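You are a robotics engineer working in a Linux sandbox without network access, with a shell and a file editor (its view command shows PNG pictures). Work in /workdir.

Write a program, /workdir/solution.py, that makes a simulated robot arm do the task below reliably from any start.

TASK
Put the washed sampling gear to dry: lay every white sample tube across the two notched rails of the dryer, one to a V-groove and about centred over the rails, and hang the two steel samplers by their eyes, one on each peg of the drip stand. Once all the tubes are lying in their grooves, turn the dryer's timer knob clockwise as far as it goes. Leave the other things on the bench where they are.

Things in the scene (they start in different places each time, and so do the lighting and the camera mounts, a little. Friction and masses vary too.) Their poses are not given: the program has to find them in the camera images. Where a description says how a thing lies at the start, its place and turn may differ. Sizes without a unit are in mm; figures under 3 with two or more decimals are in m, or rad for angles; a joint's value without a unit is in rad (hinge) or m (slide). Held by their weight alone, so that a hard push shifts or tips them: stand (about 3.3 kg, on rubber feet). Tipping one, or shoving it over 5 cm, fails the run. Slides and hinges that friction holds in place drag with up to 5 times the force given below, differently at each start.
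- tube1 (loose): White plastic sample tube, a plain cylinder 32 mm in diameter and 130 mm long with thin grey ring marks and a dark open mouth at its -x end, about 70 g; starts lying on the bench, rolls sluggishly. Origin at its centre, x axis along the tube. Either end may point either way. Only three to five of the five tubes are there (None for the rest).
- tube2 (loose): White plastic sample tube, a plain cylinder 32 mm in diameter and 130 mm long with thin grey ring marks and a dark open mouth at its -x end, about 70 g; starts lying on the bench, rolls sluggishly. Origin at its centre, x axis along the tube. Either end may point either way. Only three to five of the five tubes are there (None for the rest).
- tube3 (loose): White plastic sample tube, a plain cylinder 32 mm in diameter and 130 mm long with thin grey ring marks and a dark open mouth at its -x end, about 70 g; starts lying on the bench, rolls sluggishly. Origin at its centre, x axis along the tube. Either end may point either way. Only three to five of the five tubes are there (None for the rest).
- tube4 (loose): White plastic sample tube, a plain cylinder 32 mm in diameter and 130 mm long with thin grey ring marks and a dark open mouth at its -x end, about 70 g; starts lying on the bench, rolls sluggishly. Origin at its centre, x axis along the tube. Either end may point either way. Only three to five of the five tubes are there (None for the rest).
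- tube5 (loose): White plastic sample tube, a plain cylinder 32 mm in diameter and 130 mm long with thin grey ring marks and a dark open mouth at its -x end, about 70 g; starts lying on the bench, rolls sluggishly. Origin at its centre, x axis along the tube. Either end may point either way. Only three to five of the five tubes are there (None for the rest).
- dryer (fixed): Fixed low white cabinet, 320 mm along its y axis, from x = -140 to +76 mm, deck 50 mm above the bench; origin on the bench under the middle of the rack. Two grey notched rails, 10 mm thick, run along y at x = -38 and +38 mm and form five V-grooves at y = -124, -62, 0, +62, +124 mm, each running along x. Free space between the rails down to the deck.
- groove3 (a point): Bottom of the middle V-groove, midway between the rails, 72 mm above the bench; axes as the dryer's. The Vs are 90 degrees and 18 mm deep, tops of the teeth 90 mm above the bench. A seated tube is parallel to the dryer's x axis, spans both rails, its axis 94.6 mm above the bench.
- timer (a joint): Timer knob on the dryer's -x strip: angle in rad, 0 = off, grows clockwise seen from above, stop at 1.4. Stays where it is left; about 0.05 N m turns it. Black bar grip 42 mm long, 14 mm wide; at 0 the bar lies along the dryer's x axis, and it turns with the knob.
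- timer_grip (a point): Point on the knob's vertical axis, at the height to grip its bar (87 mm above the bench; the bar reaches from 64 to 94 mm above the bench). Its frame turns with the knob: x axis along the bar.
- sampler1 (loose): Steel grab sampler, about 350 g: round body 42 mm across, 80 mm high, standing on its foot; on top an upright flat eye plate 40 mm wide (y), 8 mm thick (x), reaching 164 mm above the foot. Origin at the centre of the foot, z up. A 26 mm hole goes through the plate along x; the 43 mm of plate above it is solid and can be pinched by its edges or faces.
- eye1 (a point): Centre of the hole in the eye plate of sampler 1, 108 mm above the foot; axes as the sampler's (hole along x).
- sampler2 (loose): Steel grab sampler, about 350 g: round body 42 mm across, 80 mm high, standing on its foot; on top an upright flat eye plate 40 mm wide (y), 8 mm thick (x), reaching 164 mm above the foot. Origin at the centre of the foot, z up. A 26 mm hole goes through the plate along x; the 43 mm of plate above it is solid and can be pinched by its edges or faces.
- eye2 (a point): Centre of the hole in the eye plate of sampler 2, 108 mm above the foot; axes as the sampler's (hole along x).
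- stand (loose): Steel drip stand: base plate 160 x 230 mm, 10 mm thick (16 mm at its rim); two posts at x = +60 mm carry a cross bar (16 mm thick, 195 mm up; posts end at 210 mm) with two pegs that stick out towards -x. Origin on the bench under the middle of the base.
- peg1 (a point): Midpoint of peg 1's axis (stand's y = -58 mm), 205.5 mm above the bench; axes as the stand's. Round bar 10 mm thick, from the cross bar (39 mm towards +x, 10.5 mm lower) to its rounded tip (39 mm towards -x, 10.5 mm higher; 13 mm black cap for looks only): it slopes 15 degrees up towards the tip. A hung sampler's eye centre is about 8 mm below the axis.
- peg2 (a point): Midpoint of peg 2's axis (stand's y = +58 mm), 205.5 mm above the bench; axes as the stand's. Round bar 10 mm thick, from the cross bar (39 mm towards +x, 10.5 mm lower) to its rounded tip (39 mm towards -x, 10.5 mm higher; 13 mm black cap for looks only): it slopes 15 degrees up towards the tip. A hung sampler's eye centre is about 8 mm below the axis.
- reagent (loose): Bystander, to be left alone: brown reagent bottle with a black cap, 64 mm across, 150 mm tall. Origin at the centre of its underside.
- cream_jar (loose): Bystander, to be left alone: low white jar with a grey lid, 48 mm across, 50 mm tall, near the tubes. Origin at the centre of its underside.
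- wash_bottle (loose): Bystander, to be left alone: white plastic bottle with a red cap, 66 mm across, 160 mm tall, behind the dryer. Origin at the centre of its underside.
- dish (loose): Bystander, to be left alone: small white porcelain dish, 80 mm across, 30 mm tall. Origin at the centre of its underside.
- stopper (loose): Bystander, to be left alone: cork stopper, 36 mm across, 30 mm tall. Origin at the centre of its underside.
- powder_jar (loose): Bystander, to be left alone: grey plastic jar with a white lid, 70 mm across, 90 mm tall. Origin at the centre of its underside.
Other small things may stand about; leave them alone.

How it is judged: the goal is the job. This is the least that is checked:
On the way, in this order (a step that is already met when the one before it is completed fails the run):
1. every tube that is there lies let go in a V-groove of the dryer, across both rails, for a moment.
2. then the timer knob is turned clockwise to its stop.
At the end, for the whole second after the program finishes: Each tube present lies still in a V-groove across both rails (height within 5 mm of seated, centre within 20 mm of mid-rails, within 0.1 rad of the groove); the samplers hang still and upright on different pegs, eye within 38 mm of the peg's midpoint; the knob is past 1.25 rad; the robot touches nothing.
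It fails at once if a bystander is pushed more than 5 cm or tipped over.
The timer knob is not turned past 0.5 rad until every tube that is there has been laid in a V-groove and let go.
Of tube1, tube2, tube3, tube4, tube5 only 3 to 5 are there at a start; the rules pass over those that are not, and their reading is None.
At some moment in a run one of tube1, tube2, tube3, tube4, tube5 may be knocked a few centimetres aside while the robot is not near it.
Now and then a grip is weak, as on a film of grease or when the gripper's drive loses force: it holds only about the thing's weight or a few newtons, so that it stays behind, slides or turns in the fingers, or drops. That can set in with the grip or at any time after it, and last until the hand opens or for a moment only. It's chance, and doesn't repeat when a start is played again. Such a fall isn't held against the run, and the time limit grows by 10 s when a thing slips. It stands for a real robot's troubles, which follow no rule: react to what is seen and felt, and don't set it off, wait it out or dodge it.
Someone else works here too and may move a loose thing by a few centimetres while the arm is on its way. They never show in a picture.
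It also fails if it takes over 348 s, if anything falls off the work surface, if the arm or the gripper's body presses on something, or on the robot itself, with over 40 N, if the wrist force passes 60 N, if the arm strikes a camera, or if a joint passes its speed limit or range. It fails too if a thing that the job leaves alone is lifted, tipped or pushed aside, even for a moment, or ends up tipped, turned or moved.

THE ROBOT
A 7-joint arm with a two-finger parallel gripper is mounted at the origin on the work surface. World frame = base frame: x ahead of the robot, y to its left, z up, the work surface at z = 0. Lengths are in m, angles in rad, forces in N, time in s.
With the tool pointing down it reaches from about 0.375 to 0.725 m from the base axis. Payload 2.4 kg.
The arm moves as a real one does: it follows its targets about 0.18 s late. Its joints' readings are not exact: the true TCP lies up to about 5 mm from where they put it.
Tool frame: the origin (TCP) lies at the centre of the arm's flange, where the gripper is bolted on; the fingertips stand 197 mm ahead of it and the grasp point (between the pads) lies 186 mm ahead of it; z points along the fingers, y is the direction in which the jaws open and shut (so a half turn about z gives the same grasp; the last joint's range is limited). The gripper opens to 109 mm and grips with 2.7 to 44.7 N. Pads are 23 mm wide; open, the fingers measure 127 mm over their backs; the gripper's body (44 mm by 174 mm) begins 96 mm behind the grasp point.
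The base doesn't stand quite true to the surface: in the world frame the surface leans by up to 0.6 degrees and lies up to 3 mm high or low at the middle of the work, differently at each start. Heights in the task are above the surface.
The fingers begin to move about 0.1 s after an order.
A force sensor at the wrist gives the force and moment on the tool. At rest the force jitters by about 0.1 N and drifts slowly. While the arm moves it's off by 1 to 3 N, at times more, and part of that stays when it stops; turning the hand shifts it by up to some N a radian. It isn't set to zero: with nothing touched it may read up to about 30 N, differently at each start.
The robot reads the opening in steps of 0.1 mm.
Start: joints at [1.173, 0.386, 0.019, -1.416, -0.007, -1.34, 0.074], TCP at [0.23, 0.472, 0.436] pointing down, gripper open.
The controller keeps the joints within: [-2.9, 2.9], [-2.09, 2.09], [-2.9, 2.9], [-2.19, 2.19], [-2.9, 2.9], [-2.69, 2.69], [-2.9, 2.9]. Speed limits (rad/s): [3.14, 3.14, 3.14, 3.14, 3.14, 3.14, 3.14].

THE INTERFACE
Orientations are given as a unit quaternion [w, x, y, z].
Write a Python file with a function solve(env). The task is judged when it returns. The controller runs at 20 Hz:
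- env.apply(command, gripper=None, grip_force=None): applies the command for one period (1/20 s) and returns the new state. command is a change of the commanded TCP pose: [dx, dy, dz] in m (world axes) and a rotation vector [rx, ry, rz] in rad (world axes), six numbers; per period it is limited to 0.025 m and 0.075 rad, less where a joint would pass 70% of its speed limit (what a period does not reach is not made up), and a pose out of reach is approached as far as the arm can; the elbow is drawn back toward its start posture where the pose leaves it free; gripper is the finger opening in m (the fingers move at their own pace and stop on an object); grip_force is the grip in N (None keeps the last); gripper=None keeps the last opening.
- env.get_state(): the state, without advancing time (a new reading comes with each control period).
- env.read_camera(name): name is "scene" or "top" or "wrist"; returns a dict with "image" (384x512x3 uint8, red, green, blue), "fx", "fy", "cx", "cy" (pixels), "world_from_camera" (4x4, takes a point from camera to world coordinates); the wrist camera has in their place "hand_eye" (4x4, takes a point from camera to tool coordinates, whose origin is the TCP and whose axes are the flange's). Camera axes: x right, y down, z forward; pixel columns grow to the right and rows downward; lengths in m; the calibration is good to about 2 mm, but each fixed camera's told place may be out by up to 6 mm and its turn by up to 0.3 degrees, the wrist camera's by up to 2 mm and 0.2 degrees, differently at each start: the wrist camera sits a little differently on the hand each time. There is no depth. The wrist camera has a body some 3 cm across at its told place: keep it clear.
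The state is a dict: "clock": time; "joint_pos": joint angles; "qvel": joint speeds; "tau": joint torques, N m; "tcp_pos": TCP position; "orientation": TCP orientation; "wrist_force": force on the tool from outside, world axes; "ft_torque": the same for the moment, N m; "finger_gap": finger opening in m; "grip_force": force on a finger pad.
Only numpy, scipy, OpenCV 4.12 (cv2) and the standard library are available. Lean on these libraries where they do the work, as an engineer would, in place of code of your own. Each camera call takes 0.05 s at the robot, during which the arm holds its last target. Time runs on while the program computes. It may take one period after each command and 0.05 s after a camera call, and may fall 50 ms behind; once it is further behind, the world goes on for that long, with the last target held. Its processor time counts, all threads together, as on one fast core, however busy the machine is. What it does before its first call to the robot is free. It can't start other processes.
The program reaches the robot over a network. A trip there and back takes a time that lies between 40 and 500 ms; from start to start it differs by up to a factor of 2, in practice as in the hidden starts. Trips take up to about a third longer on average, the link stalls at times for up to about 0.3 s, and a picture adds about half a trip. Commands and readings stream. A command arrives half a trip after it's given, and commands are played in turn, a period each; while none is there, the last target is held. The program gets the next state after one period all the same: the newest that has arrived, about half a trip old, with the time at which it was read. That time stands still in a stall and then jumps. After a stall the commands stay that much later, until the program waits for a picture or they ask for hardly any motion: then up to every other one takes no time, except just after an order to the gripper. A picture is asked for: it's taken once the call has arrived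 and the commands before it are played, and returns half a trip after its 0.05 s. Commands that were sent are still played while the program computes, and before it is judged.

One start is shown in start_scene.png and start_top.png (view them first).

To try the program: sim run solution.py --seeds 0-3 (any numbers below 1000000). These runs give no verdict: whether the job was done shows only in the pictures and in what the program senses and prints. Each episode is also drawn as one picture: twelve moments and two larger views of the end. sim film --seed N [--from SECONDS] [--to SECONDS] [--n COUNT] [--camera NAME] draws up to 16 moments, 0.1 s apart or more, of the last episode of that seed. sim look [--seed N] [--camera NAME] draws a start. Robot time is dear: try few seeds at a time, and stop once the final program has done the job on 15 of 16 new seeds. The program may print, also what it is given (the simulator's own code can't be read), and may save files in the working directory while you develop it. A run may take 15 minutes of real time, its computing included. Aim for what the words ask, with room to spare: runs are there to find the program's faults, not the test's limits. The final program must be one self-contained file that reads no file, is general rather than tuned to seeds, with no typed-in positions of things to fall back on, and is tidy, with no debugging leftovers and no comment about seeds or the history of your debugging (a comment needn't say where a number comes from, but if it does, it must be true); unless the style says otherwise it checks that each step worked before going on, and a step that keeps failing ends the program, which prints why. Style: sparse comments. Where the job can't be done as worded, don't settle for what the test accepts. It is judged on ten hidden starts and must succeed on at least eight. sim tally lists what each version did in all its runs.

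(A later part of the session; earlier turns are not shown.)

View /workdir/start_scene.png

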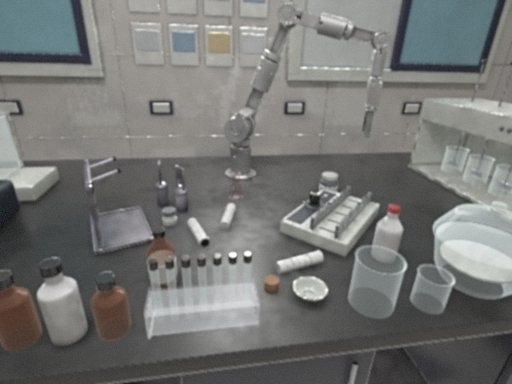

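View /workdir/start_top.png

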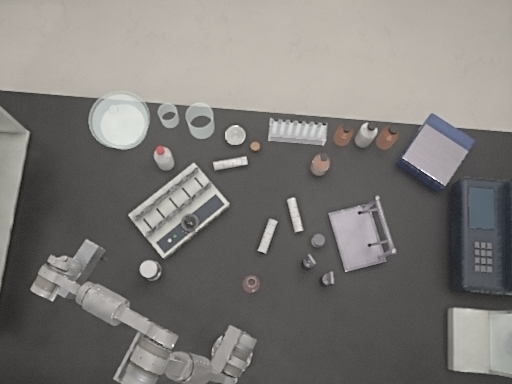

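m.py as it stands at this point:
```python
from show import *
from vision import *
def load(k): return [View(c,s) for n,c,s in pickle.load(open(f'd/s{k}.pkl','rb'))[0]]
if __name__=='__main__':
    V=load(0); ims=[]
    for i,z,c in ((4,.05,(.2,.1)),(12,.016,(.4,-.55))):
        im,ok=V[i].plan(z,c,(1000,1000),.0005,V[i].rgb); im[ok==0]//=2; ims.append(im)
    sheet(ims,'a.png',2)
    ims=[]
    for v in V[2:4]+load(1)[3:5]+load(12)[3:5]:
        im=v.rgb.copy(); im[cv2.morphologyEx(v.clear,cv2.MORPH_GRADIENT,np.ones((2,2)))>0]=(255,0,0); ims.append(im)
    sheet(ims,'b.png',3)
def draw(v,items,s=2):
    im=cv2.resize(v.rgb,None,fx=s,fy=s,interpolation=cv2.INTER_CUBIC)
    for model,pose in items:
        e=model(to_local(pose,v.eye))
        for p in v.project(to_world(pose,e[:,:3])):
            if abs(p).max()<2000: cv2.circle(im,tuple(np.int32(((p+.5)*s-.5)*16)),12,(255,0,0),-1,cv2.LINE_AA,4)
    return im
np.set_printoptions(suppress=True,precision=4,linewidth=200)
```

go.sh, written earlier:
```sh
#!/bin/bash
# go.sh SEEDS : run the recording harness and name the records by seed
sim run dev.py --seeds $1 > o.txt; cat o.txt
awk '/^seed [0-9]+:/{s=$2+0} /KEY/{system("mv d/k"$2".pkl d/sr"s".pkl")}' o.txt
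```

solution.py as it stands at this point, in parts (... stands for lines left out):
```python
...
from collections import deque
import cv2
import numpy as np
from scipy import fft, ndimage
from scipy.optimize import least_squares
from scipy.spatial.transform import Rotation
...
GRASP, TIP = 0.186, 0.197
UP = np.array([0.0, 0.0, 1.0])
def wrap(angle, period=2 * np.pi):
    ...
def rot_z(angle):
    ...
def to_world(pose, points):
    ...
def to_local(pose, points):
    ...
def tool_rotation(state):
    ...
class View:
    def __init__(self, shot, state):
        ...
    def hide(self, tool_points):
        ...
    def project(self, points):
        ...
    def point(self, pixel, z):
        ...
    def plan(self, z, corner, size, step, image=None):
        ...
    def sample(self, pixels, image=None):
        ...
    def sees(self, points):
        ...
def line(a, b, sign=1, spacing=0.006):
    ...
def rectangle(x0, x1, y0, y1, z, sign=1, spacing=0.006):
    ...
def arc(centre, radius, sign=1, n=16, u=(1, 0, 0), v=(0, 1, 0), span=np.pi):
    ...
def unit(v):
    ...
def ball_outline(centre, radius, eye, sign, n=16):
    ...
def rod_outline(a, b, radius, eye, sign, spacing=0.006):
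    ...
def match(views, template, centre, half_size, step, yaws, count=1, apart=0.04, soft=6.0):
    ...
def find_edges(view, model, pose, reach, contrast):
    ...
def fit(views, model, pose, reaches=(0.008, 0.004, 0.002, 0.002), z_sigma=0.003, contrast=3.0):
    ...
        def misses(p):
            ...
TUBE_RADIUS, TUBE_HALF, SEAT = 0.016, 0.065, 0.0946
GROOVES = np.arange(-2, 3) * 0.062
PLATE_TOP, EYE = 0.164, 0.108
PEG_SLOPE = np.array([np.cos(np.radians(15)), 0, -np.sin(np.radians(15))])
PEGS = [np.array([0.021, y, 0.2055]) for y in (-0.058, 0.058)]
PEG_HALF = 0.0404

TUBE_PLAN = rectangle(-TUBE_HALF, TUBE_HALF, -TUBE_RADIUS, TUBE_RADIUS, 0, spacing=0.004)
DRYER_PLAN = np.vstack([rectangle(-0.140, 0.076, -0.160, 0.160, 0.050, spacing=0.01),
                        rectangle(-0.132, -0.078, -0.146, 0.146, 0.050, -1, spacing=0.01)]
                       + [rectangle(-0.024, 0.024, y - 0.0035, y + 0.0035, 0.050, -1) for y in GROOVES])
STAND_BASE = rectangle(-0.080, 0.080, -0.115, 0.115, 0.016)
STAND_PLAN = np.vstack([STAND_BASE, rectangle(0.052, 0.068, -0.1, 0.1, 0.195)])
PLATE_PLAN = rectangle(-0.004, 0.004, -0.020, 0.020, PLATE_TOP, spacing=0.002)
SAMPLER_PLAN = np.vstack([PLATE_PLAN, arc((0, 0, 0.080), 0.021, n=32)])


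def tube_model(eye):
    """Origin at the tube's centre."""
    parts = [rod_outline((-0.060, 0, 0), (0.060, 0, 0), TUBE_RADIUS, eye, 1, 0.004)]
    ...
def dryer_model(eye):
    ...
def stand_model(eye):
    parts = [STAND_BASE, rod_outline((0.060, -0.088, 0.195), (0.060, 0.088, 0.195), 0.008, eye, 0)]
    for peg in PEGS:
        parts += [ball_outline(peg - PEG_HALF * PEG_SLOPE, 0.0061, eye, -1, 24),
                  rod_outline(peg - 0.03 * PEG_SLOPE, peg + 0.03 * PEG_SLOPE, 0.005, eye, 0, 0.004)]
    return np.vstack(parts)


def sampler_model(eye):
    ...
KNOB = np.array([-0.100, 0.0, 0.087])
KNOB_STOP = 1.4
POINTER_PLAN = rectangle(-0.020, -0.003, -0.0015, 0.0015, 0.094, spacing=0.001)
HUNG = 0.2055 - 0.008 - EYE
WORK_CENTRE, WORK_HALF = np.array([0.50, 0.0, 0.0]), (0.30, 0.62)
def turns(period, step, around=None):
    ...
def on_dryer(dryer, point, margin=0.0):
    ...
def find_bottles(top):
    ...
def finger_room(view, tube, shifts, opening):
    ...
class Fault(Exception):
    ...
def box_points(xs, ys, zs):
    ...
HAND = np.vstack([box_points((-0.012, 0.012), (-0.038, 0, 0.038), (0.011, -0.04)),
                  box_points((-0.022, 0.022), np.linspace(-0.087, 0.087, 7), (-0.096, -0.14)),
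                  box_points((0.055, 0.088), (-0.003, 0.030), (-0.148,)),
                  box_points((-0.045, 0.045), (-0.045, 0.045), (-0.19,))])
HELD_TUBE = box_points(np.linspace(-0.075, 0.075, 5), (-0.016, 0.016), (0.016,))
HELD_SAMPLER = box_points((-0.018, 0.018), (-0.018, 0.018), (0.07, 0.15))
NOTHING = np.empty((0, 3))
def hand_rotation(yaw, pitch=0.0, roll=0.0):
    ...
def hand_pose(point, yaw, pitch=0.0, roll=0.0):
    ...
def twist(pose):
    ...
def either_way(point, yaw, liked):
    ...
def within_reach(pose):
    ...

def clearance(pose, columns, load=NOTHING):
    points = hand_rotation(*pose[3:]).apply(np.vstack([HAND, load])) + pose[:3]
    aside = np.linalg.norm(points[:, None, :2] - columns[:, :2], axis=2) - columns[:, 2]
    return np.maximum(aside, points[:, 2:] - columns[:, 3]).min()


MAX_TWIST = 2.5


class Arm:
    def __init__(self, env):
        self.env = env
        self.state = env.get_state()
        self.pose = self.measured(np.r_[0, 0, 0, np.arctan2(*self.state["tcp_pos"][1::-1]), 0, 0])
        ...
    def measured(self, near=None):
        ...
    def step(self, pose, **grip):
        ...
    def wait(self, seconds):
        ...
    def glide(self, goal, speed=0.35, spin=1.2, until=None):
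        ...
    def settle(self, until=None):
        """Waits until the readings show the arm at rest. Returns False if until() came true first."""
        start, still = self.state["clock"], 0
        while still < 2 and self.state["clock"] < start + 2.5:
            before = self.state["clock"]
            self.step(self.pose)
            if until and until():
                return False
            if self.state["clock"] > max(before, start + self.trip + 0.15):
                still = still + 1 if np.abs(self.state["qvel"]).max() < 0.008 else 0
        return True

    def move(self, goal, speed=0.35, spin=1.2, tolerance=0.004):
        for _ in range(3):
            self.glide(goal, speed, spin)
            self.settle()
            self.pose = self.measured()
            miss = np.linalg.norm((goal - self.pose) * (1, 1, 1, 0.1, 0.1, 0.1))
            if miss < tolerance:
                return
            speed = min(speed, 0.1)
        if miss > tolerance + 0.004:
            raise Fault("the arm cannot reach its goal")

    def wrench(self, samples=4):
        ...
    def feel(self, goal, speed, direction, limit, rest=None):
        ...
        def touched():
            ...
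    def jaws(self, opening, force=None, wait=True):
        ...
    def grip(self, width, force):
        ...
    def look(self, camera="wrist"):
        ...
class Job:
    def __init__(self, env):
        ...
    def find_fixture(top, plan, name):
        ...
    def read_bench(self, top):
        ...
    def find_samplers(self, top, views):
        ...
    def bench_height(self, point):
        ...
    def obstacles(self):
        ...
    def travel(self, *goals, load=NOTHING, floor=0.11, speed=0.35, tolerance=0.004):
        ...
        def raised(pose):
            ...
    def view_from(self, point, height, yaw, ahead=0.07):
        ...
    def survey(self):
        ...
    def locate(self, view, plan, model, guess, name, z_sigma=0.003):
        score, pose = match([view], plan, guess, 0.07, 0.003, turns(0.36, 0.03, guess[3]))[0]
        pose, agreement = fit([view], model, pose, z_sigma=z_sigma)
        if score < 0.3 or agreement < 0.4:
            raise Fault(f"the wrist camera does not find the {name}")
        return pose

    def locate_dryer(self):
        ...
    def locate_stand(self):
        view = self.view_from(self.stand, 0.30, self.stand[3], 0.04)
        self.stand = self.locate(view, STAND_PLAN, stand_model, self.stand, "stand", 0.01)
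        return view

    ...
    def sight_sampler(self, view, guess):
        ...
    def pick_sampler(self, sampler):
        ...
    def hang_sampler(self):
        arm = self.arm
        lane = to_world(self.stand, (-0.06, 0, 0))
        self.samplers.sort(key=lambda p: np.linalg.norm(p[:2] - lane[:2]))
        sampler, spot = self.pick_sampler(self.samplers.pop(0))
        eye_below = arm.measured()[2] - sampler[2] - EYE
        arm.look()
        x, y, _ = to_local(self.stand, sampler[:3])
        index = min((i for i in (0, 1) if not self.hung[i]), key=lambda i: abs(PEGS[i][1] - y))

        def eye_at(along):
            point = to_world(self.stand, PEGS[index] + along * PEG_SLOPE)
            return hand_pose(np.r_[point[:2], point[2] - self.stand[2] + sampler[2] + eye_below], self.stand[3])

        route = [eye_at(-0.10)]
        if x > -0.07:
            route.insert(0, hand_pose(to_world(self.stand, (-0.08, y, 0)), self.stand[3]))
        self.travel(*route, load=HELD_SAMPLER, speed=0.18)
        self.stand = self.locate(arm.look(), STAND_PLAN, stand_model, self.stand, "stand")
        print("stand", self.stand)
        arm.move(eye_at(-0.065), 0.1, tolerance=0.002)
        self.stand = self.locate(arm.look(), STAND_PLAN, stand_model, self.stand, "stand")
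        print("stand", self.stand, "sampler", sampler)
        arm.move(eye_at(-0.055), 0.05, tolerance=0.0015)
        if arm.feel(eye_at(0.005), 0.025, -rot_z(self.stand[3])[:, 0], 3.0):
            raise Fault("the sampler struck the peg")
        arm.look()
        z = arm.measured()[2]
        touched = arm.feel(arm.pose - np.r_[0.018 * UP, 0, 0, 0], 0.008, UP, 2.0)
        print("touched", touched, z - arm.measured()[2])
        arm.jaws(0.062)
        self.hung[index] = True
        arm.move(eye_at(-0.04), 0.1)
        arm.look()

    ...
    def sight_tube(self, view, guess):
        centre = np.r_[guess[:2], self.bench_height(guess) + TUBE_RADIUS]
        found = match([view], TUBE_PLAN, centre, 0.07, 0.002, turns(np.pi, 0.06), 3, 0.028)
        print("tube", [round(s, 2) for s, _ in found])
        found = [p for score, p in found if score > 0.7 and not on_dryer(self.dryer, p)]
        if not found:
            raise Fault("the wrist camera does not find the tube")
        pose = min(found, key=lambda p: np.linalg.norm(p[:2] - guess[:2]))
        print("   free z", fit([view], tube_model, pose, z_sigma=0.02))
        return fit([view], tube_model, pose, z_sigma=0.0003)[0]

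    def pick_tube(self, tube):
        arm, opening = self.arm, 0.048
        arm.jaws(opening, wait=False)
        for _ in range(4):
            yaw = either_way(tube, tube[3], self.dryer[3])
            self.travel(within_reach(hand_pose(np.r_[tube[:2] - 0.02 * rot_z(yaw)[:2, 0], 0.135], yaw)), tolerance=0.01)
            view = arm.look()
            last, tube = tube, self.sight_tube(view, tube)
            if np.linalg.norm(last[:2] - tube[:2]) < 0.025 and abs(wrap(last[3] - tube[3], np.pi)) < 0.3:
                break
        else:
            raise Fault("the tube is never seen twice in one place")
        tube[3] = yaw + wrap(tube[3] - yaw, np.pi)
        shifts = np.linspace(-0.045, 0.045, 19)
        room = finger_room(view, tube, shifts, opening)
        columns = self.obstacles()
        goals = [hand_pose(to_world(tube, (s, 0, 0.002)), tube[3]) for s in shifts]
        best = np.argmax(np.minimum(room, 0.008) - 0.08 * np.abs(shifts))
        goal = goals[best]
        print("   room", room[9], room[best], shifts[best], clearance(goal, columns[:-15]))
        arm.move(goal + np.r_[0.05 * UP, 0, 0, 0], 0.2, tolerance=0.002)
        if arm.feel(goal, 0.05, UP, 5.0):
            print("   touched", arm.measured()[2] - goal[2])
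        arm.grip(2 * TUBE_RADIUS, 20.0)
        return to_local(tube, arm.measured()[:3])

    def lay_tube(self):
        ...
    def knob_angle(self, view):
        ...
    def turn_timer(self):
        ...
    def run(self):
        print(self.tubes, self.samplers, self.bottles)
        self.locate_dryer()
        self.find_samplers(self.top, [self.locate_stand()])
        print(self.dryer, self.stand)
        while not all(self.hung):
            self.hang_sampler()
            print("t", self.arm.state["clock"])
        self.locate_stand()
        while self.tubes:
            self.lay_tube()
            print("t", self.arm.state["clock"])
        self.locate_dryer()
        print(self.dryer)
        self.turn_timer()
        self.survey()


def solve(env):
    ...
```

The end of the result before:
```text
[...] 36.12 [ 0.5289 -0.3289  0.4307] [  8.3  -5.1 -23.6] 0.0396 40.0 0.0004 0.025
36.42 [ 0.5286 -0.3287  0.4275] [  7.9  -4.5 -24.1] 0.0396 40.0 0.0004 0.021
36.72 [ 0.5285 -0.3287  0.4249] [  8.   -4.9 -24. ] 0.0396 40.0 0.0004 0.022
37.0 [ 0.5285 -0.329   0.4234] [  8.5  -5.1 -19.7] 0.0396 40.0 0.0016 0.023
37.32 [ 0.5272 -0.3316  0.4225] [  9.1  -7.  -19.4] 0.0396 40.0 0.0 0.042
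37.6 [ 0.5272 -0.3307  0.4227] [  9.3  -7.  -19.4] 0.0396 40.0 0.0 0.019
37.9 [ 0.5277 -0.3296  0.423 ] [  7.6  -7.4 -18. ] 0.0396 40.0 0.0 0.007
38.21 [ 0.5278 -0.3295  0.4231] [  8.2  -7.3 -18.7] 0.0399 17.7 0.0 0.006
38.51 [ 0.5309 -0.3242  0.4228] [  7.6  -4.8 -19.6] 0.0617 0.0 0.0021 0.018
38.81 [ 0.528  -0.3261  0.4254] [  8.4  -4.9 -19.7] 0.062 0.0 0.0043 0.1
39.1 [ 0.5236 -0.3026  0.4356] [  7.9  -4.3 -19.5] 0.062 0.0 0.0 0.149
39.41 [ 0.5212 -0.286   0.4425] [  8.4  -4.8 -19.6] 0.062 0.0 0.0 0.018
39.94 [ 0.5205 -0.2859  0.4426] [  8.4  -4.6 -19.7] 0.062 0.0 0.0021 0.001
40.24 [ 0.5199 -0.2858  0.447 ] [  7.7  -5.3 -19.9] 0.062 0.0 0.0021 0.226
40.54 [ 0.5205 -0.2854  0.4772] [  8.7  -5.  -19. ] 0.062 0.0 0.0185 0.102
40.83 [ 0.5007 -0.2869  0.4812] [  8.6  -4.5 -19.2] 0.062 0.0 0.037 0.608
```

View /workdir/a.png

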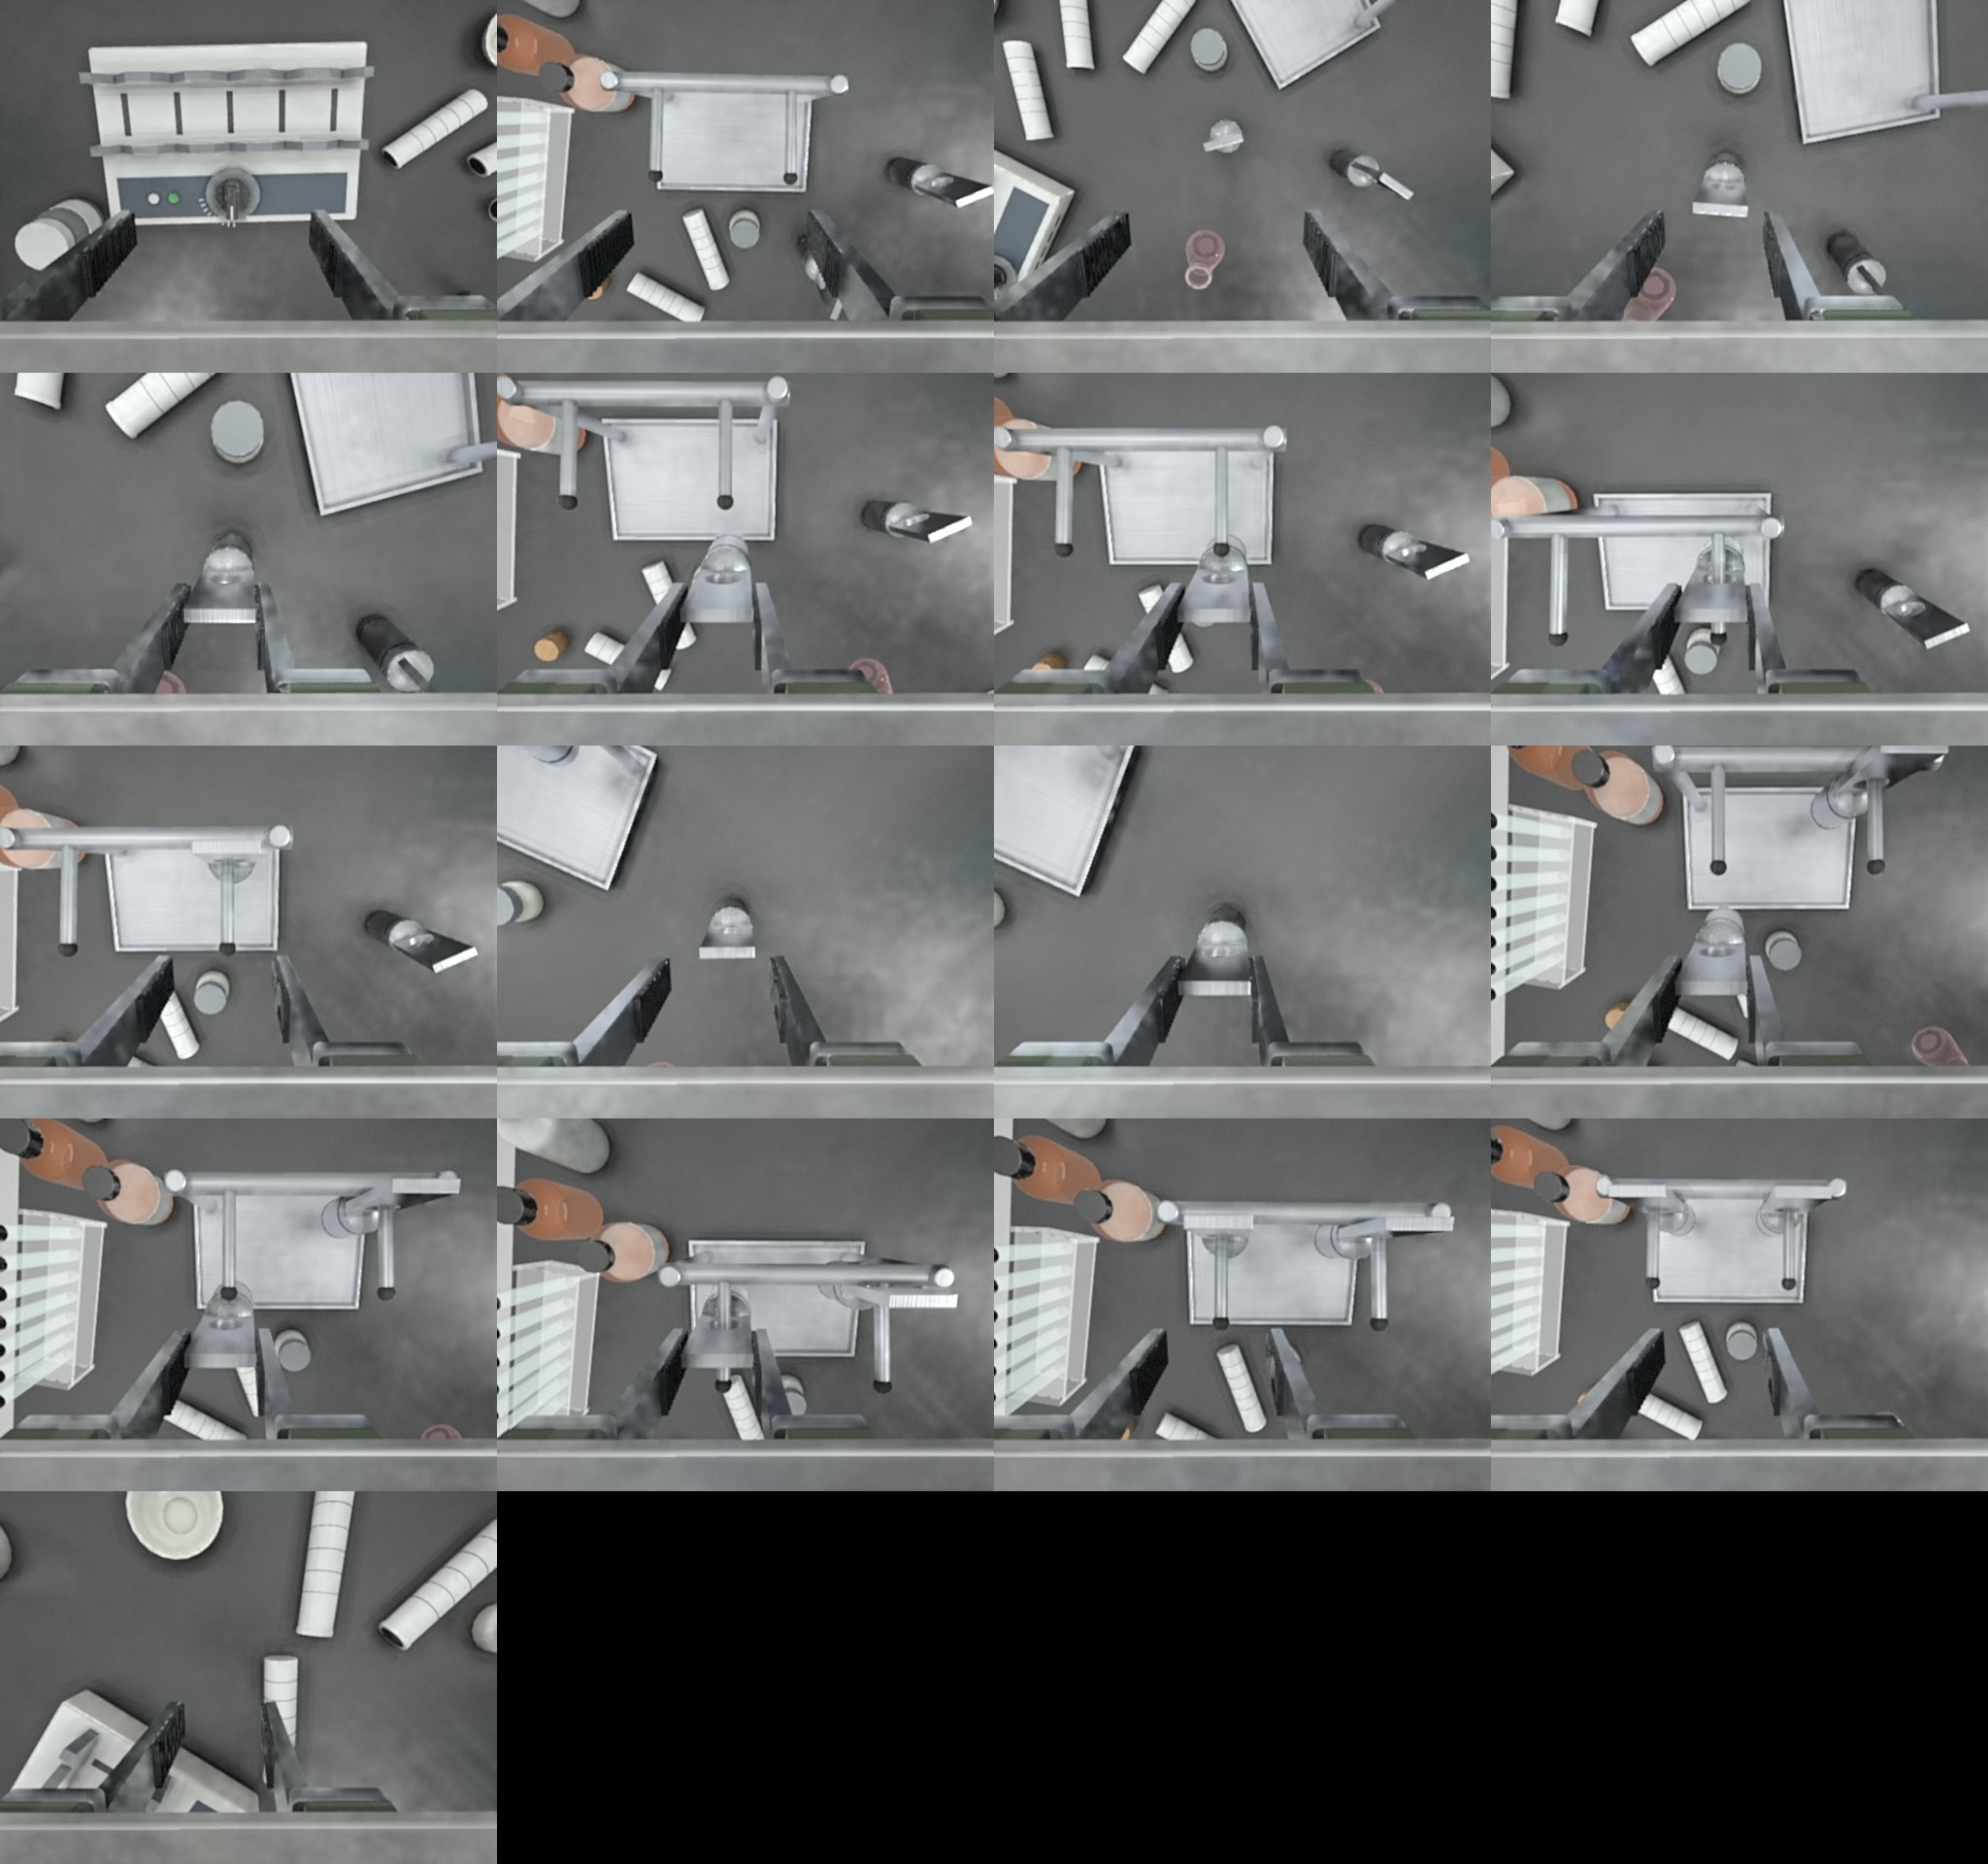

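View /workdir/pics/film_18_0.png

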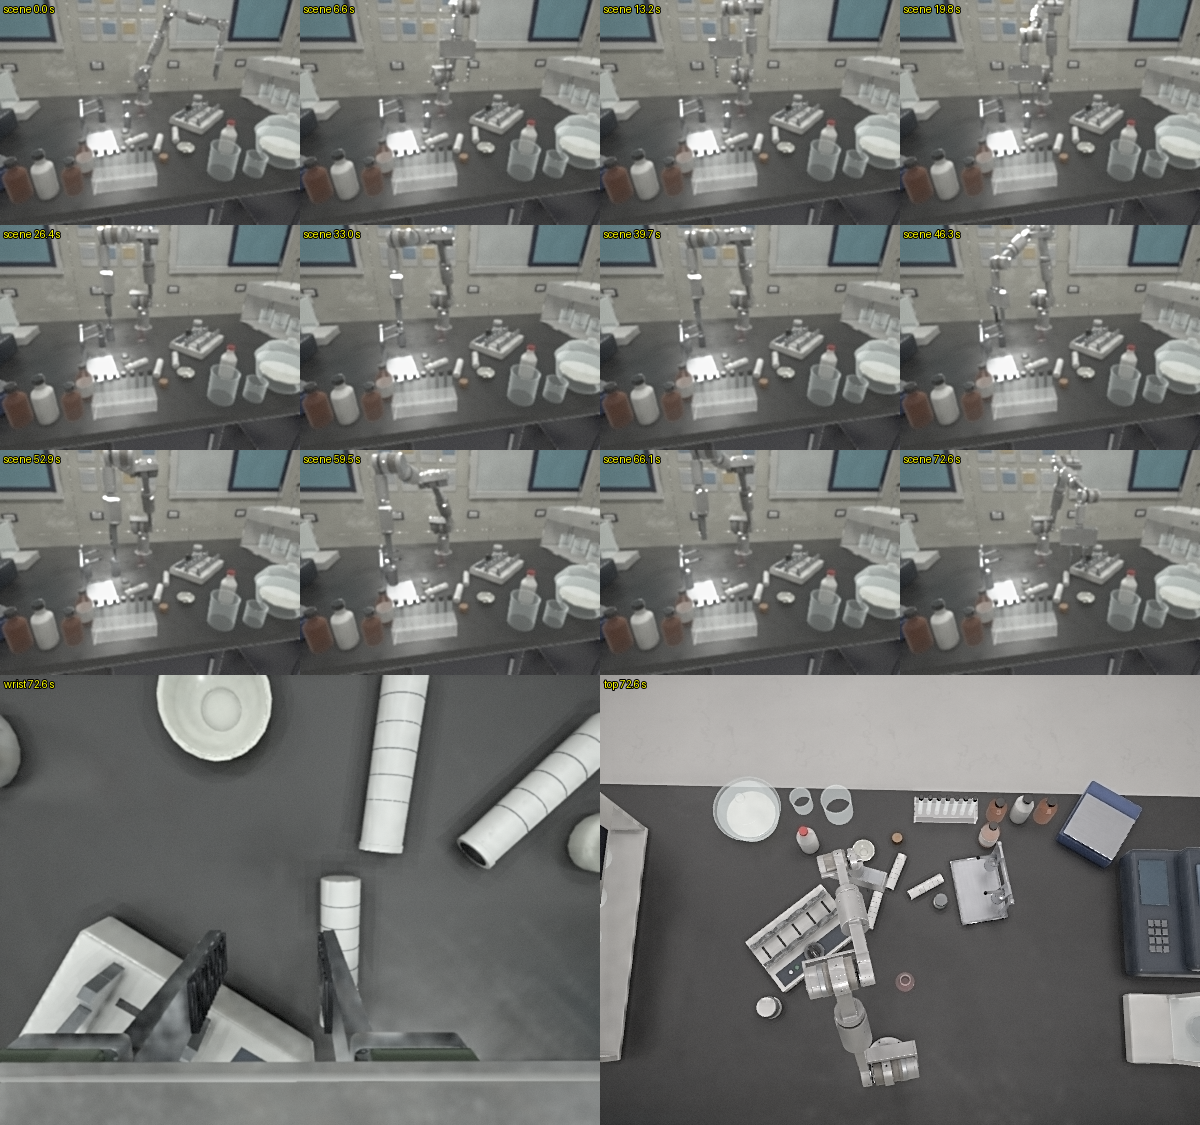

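```bash
cd /workdir; cat > t7.py <<'E'
from m import *
from solution import *
V=load('r0'); ims=[]
p0=np.array([0.5821,-0.2983,-0.0011,4.9017])
for i in (2,6,7,8,9,12,13,14,15,16):
    v=V[i]; sc,pm=match([v],STAND_PLAN,p0,.07,.003,turns(.36,.03,p0[3]))[0]
    p,q=fit([v],stand_model,pm); p2,q2=fit([v],stand_model,p0,(.003,.002,.002))
    print(i,round(sc,2),to_local(p0,pm[:3]),to_local(p0,p[:3]),round(q,2),to_local(p0,p2[:3]),round(q2,2))
    if i in (6,7,13,9): ims.append(draw(v,[(stand_model,p)]))
sheet(ims,'a.png',2)
E
python3 t7.py
```

View /workdir/a.png

```text
2 0.64 [0. 0. 0.] [ 0.0001  0.     -0.    ] 0.75 [ 0.0001  0.     -0.    ] 0.75
6 0.82 [0. 0. 0.] [-0.0003 -0.0004  0.0001] 0.79 [-0.0003 -0.0004  0.0001] 0.79
7 0.58 [-0.0065 -0.0018  0.    ] [-0.0057 -0.0001  0.0009] 0.55 [ 0.0002 -0.0001 -0.0003] 0.67
8 0.41 [-0.0029  0.0006  0.    ] [ 0.0004  0.0002 -0.0006] 0.79 [ 0.0004  0.0002 -0.0006] 0.79
9 0.69 [ 0.0029 -0.0006  0.    ] [ 0.0025 -0.     -0.0008] 0.51 [ 0.0001 -0.0001 -0.0002] 0.68
12 0.67 [-0.0029  0.0006  0.    ] [-0.0005  0.0001 -0.0004] 0.77 [-0.0005  0.0001 -0.0004] 0.77
13 0.52 [-0.0059  0.0011  0.    ] [-0.0048  0.     -0.0002] 0.56 [-0.0001  0.0002 -0.001 ] 0.66
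14 0.4 [-0.0029  0.0006  0.    ] [-0.0003  0.0003 -0.0011] 0.68 [-0.0001  0.0003 -0.0012] 0.68
15 0.71 [-0.0029  0.0006  0.    ] [-0.0027  0.0001 -0.0006] 0.65 [-0.0002  0.0001 -0.001 ] 0.59
16 0.56 [0.0065 0.0018 0.    ] [ 0.0075 -0.0001 -0.0012] 0.63 [-0.0001  0.      0.0002] 0.57
```

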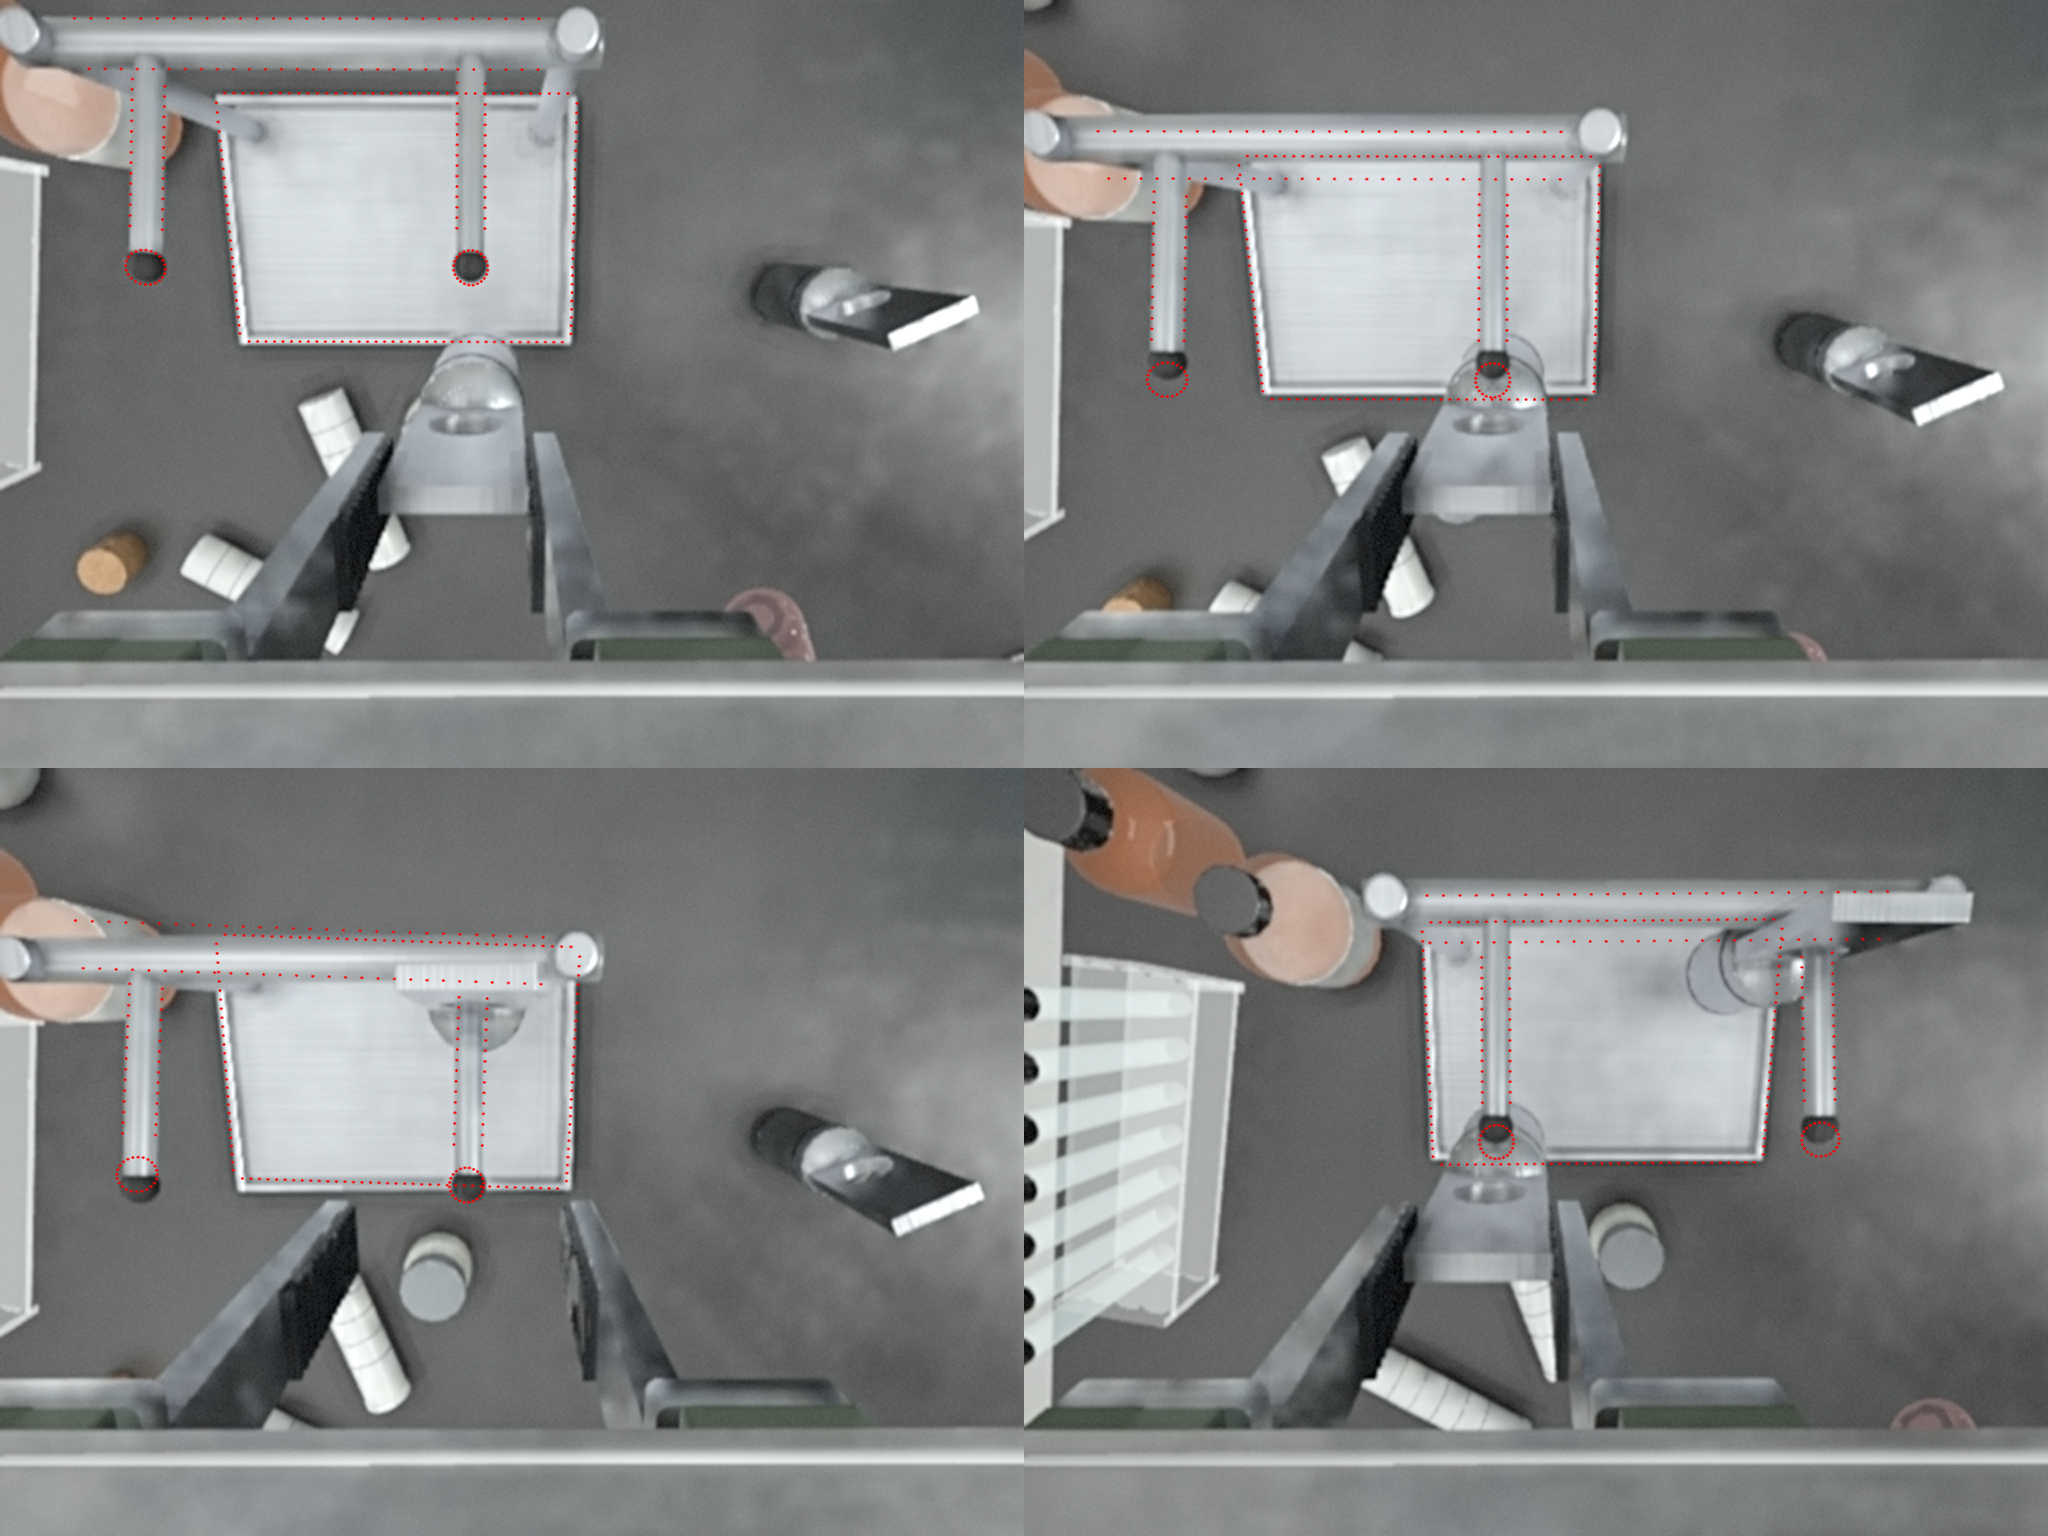

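```bash
cd /workdir; python3 - <<'E'
s=open('vision.py').read()
s=s.replace("PLATE_PLAN =","STAND_CLOSE_PLAN = np.vstack([STAND_BASE] + [arc(peg - PEG_HALF * PEG_SLOPE, 0.006, -1, 40) for peg in PEGS])\nPLATE_PLAN =",1)
s=s.replace("""    parts = [STAND_BASE, rod_outline((0.060, -0.088, 0.195), (0.060, 0.088, 0.195), 0.008, eye, 0)]
""","""    passing = STAND_BASE[:, 0] + (eye[0] - STAND_BASE[:, 0]) * (0.195 - 0.016) / (eye[2] - 0.016)
    parts = [STAND_BASE[np.abs(passing - 0.060) > 0.012],
             rod_outline((0.060, -0.088, 0.195), (0.060, 0.088, 0.195), 0.008, eye, 0, 0.01)]
""").replace("0.0061, eye, -1, 24","0.0061, eye, -1, 32")
open('vision.py','w').write(s)
s=open('task.py').read()
a=s.index("        start, still = self.state"); b=s.index("    def move(")
s=s[:a]+'''        start, recent = self.state["clock"], deque([], 4)
        while self.state["clock"] < start + 2.5:
            before = self.state["clock"]
            self.step(self.pose)
            if until and until():
                return False
            if self.state["clock"] > before:
                recent.append(self.measured() * POSE_SCALE)
            if self.state["clock"] > start + self.trip + 0.2 and len(recent) == 4 and np.ptp(recent, axis=0).max() < 0.0005:
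                break
        return True

'''+s[b:]
s=s.replace("(goal - self.pose) * (1, 1, 1, 0.1, 0.1, 0.1)","(goal - self.pose) * POSE_SCALE").replace("MAX_TWIST = 2.5","MAX_TWIST = 2.5\nPOSE_SCALE = np.array([1, 1, 1, 0.1, 0.1, 0.1])")
a=s.index("        score, pose = match([view], plan, guess, 0.07"); b=s.index("        if score < 0.3 or")
s=s[:a]+'''        score, found = match([view], plan, guess, 0.07, 0.0025, turns(0.36, 0.024, guess[3]))[0]
        pose, agreement = max((fit([view], model, start, (0.004, 0.003, 0.002, 0.002), z_sigma) for start in (found, guess)),
                              key=lambda result: result[1])
        print(name, round(score, 2), round(agreement, 2), pose)
'''+s[b:]
s=s.replace("STAND_PLAN, stand_model","STAND_CLOSE_PLAN, stand_model")
s=s.replace('        print("stand", self.stand)\n','').replace('        print("stand", self.stand, "sampler", sampler)\n','').replace("        print(self.tubes, self.samplers, self.bottles)\n","")
s=s.replace("tube[:2] - 0.02 * rot_z(yaw)[:2, 0], 0.135]","tube[:2] - 0.055 * rot_z(yaw)[:2, 0], 0.135]").replace("centre, 0.07, 0.002, turns(np.pi, 0.06)","centre, 0.10, 0.002, turns(np.pi, 0.06)").replace("if score > 0.7 and not on_dryer(self.dryer, p)]","if score > 0.5 and not on_dryer(self.dryer, p)]")
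s=s.replace("eye_at(0.005)","eye_at(0.012)")
open('task.py','w').write(s)
E
cat vision.py task.py > solution.py; cat > t7.py <<'E'
from m import *
from solution import *
V=load('r0'); ims=[]
p0=np.array([0.5821,-0.2983,-0.0011,4.9017])
for i in (2,6,7,8,9,12,13,14,15,16):
    Job.locate(None,V[i],STAND_CLOSE_PLAN,stand_model,p0+(.02,.031,0,.1),'s')
E
python3 t7.py; ./go.sh 0
```

```text
s 0.84 0.72 [ 0.5822 -0.2983 -0.0011  4.9008]
s 0.88 0.8 [ 0.5817 -0.298  -0.001   4.901 ]
s 0.6 0.61 [ 0.581  -0.2928 -0.0003  4.8972]
s 0.64 0.79 [ 0.5824 -0.2986 -0.0018  4.8997]
s 0.82 0.74 [ 0.5821 -0.2986 -0.0014  4.8976]
s 0.86 0.77 [ 0.582  -0.2978 -0.0017  4.9021]
s 0.6 0.65 [ 0.5815 -0.2952 -0.0018  4.9065]
s 0.65 0.7 [ 0.5822 -0.2979 -0.0024  4.8995]
s 0.8 0.69 [ 0.5822 -0.2983 -0.0022  4.9024]
s 0.61 0.66 [ 0.5821 -0.2982 -0.0009  4.9017]
seed 0: ran (129.36 s, 1.61 s of it while the program computed)
  peaks (forces smoothed over 0.04 s; joint_speed as a share of its limit): {'wrist_N': 17.18, 'joint_speed': 0.47}; upsets: ['tube2 knocked at 49.5 s']
  printed:
    dryer 0.87 0.96 [ 0.4159  0.3202 -0.0006  0.6969]
    stand 0.85 0.72 [ 0.5822 -0.2984 -0.0012  4.9001]
    cand 0.89 [ 0.416  -0.152  -0.0012  0.    ] 0.8804795145988464 1
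    cand 0.86 [ 0.314  -0.304  -0.0012  2.2   ] 0.9041584134101868 1
    [ 0.4159  0.3202 -0.0006  0.6969] [ 0.5822 -0.2984 -0.0012  4.9001]
    sampler 0.87 [ 0.4175 -0.148  -0.0012  0.    ]
    stand 0.87 0.79 [ 0.5825 -0.2977 -0.0015  4.9   ]
    stand 0.65 0.75 [ 0.5818 -0.2986 -0.0011  4.8992]
    touched True 0.011639248160960236
    t 29.925
    sampler 0.84 [ 0.314  -0.303  -0.0011  2.16  ]
    stand 0.85 0.77 [ 0.5811 -0.2975 -0.0018  4.9017]
    stand 0.55 0.73 [ 0.5823 -0.2982 -0.0021  4.9   ]
    touched True 0.008795308799954132
    t 52.775
    stand 0.64 0.7 [ 0.5822 -0.2983 -0.0011  4.8993]
    tube [0.61, 0.58, 0.52]
       free z (array([0.5203, 0.0611, 0.0176, 2.8908]), np.float64(0.7377049180327869))
    tube [0.92, 0.68, 0.67]
       free z (array([0.5188, 0.0607, 0.0179, 2.8895]), np.float64(0.6923076923076923))
       room 0.037500000000000006 0.037500000000000006 0.0 0.1910645681431103
       seat True [ 0.0024 -0.0011  0.0016 -0.003   0.0021 -0.0006]
    t 73.25
    tube [0.93, 0.9, 0.65]
       free z (array([ 0.6341, -0.0072,  0.0183,  2.7838]), np.float64(1.0))
       room 0.032 0.032 0.0 0.1669156146349303
       seat True [ 0.003  -0.0004  0.0023 -0.0003  0.0051 -0.0011]
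    t 91.7167
    tube [0.94, 0.7, 0.62]
       free z (array([ 0.584 , -0.1142,  0.0169,  2.0987]), np.float64(1.0))
       room 0.010999999999999998 0.010999999999999998 0.0 0.10750754060592953
       seat True [ 0.0017 -0.0014  0.0021  0.0009  0.0017 -0.0043]
    t 108.5833
    dryer 0.68 0.63 [ 0.4162  0.3197 -0.0023  0.6971]
    [ 0.4162  0.3197 -0.0023  0.6971]
    knob 0.9744118452072144 [-0.1009 -0.0011  0.    ] 0.039999999999999925
    knob 0.9666863083839417 [-0.1009 -0.0011  0.    ] 1.3599999999999992
    KEY 80677
seed 0 drawn, picture: /workdir/pics/film_19_0.png
1 run
```

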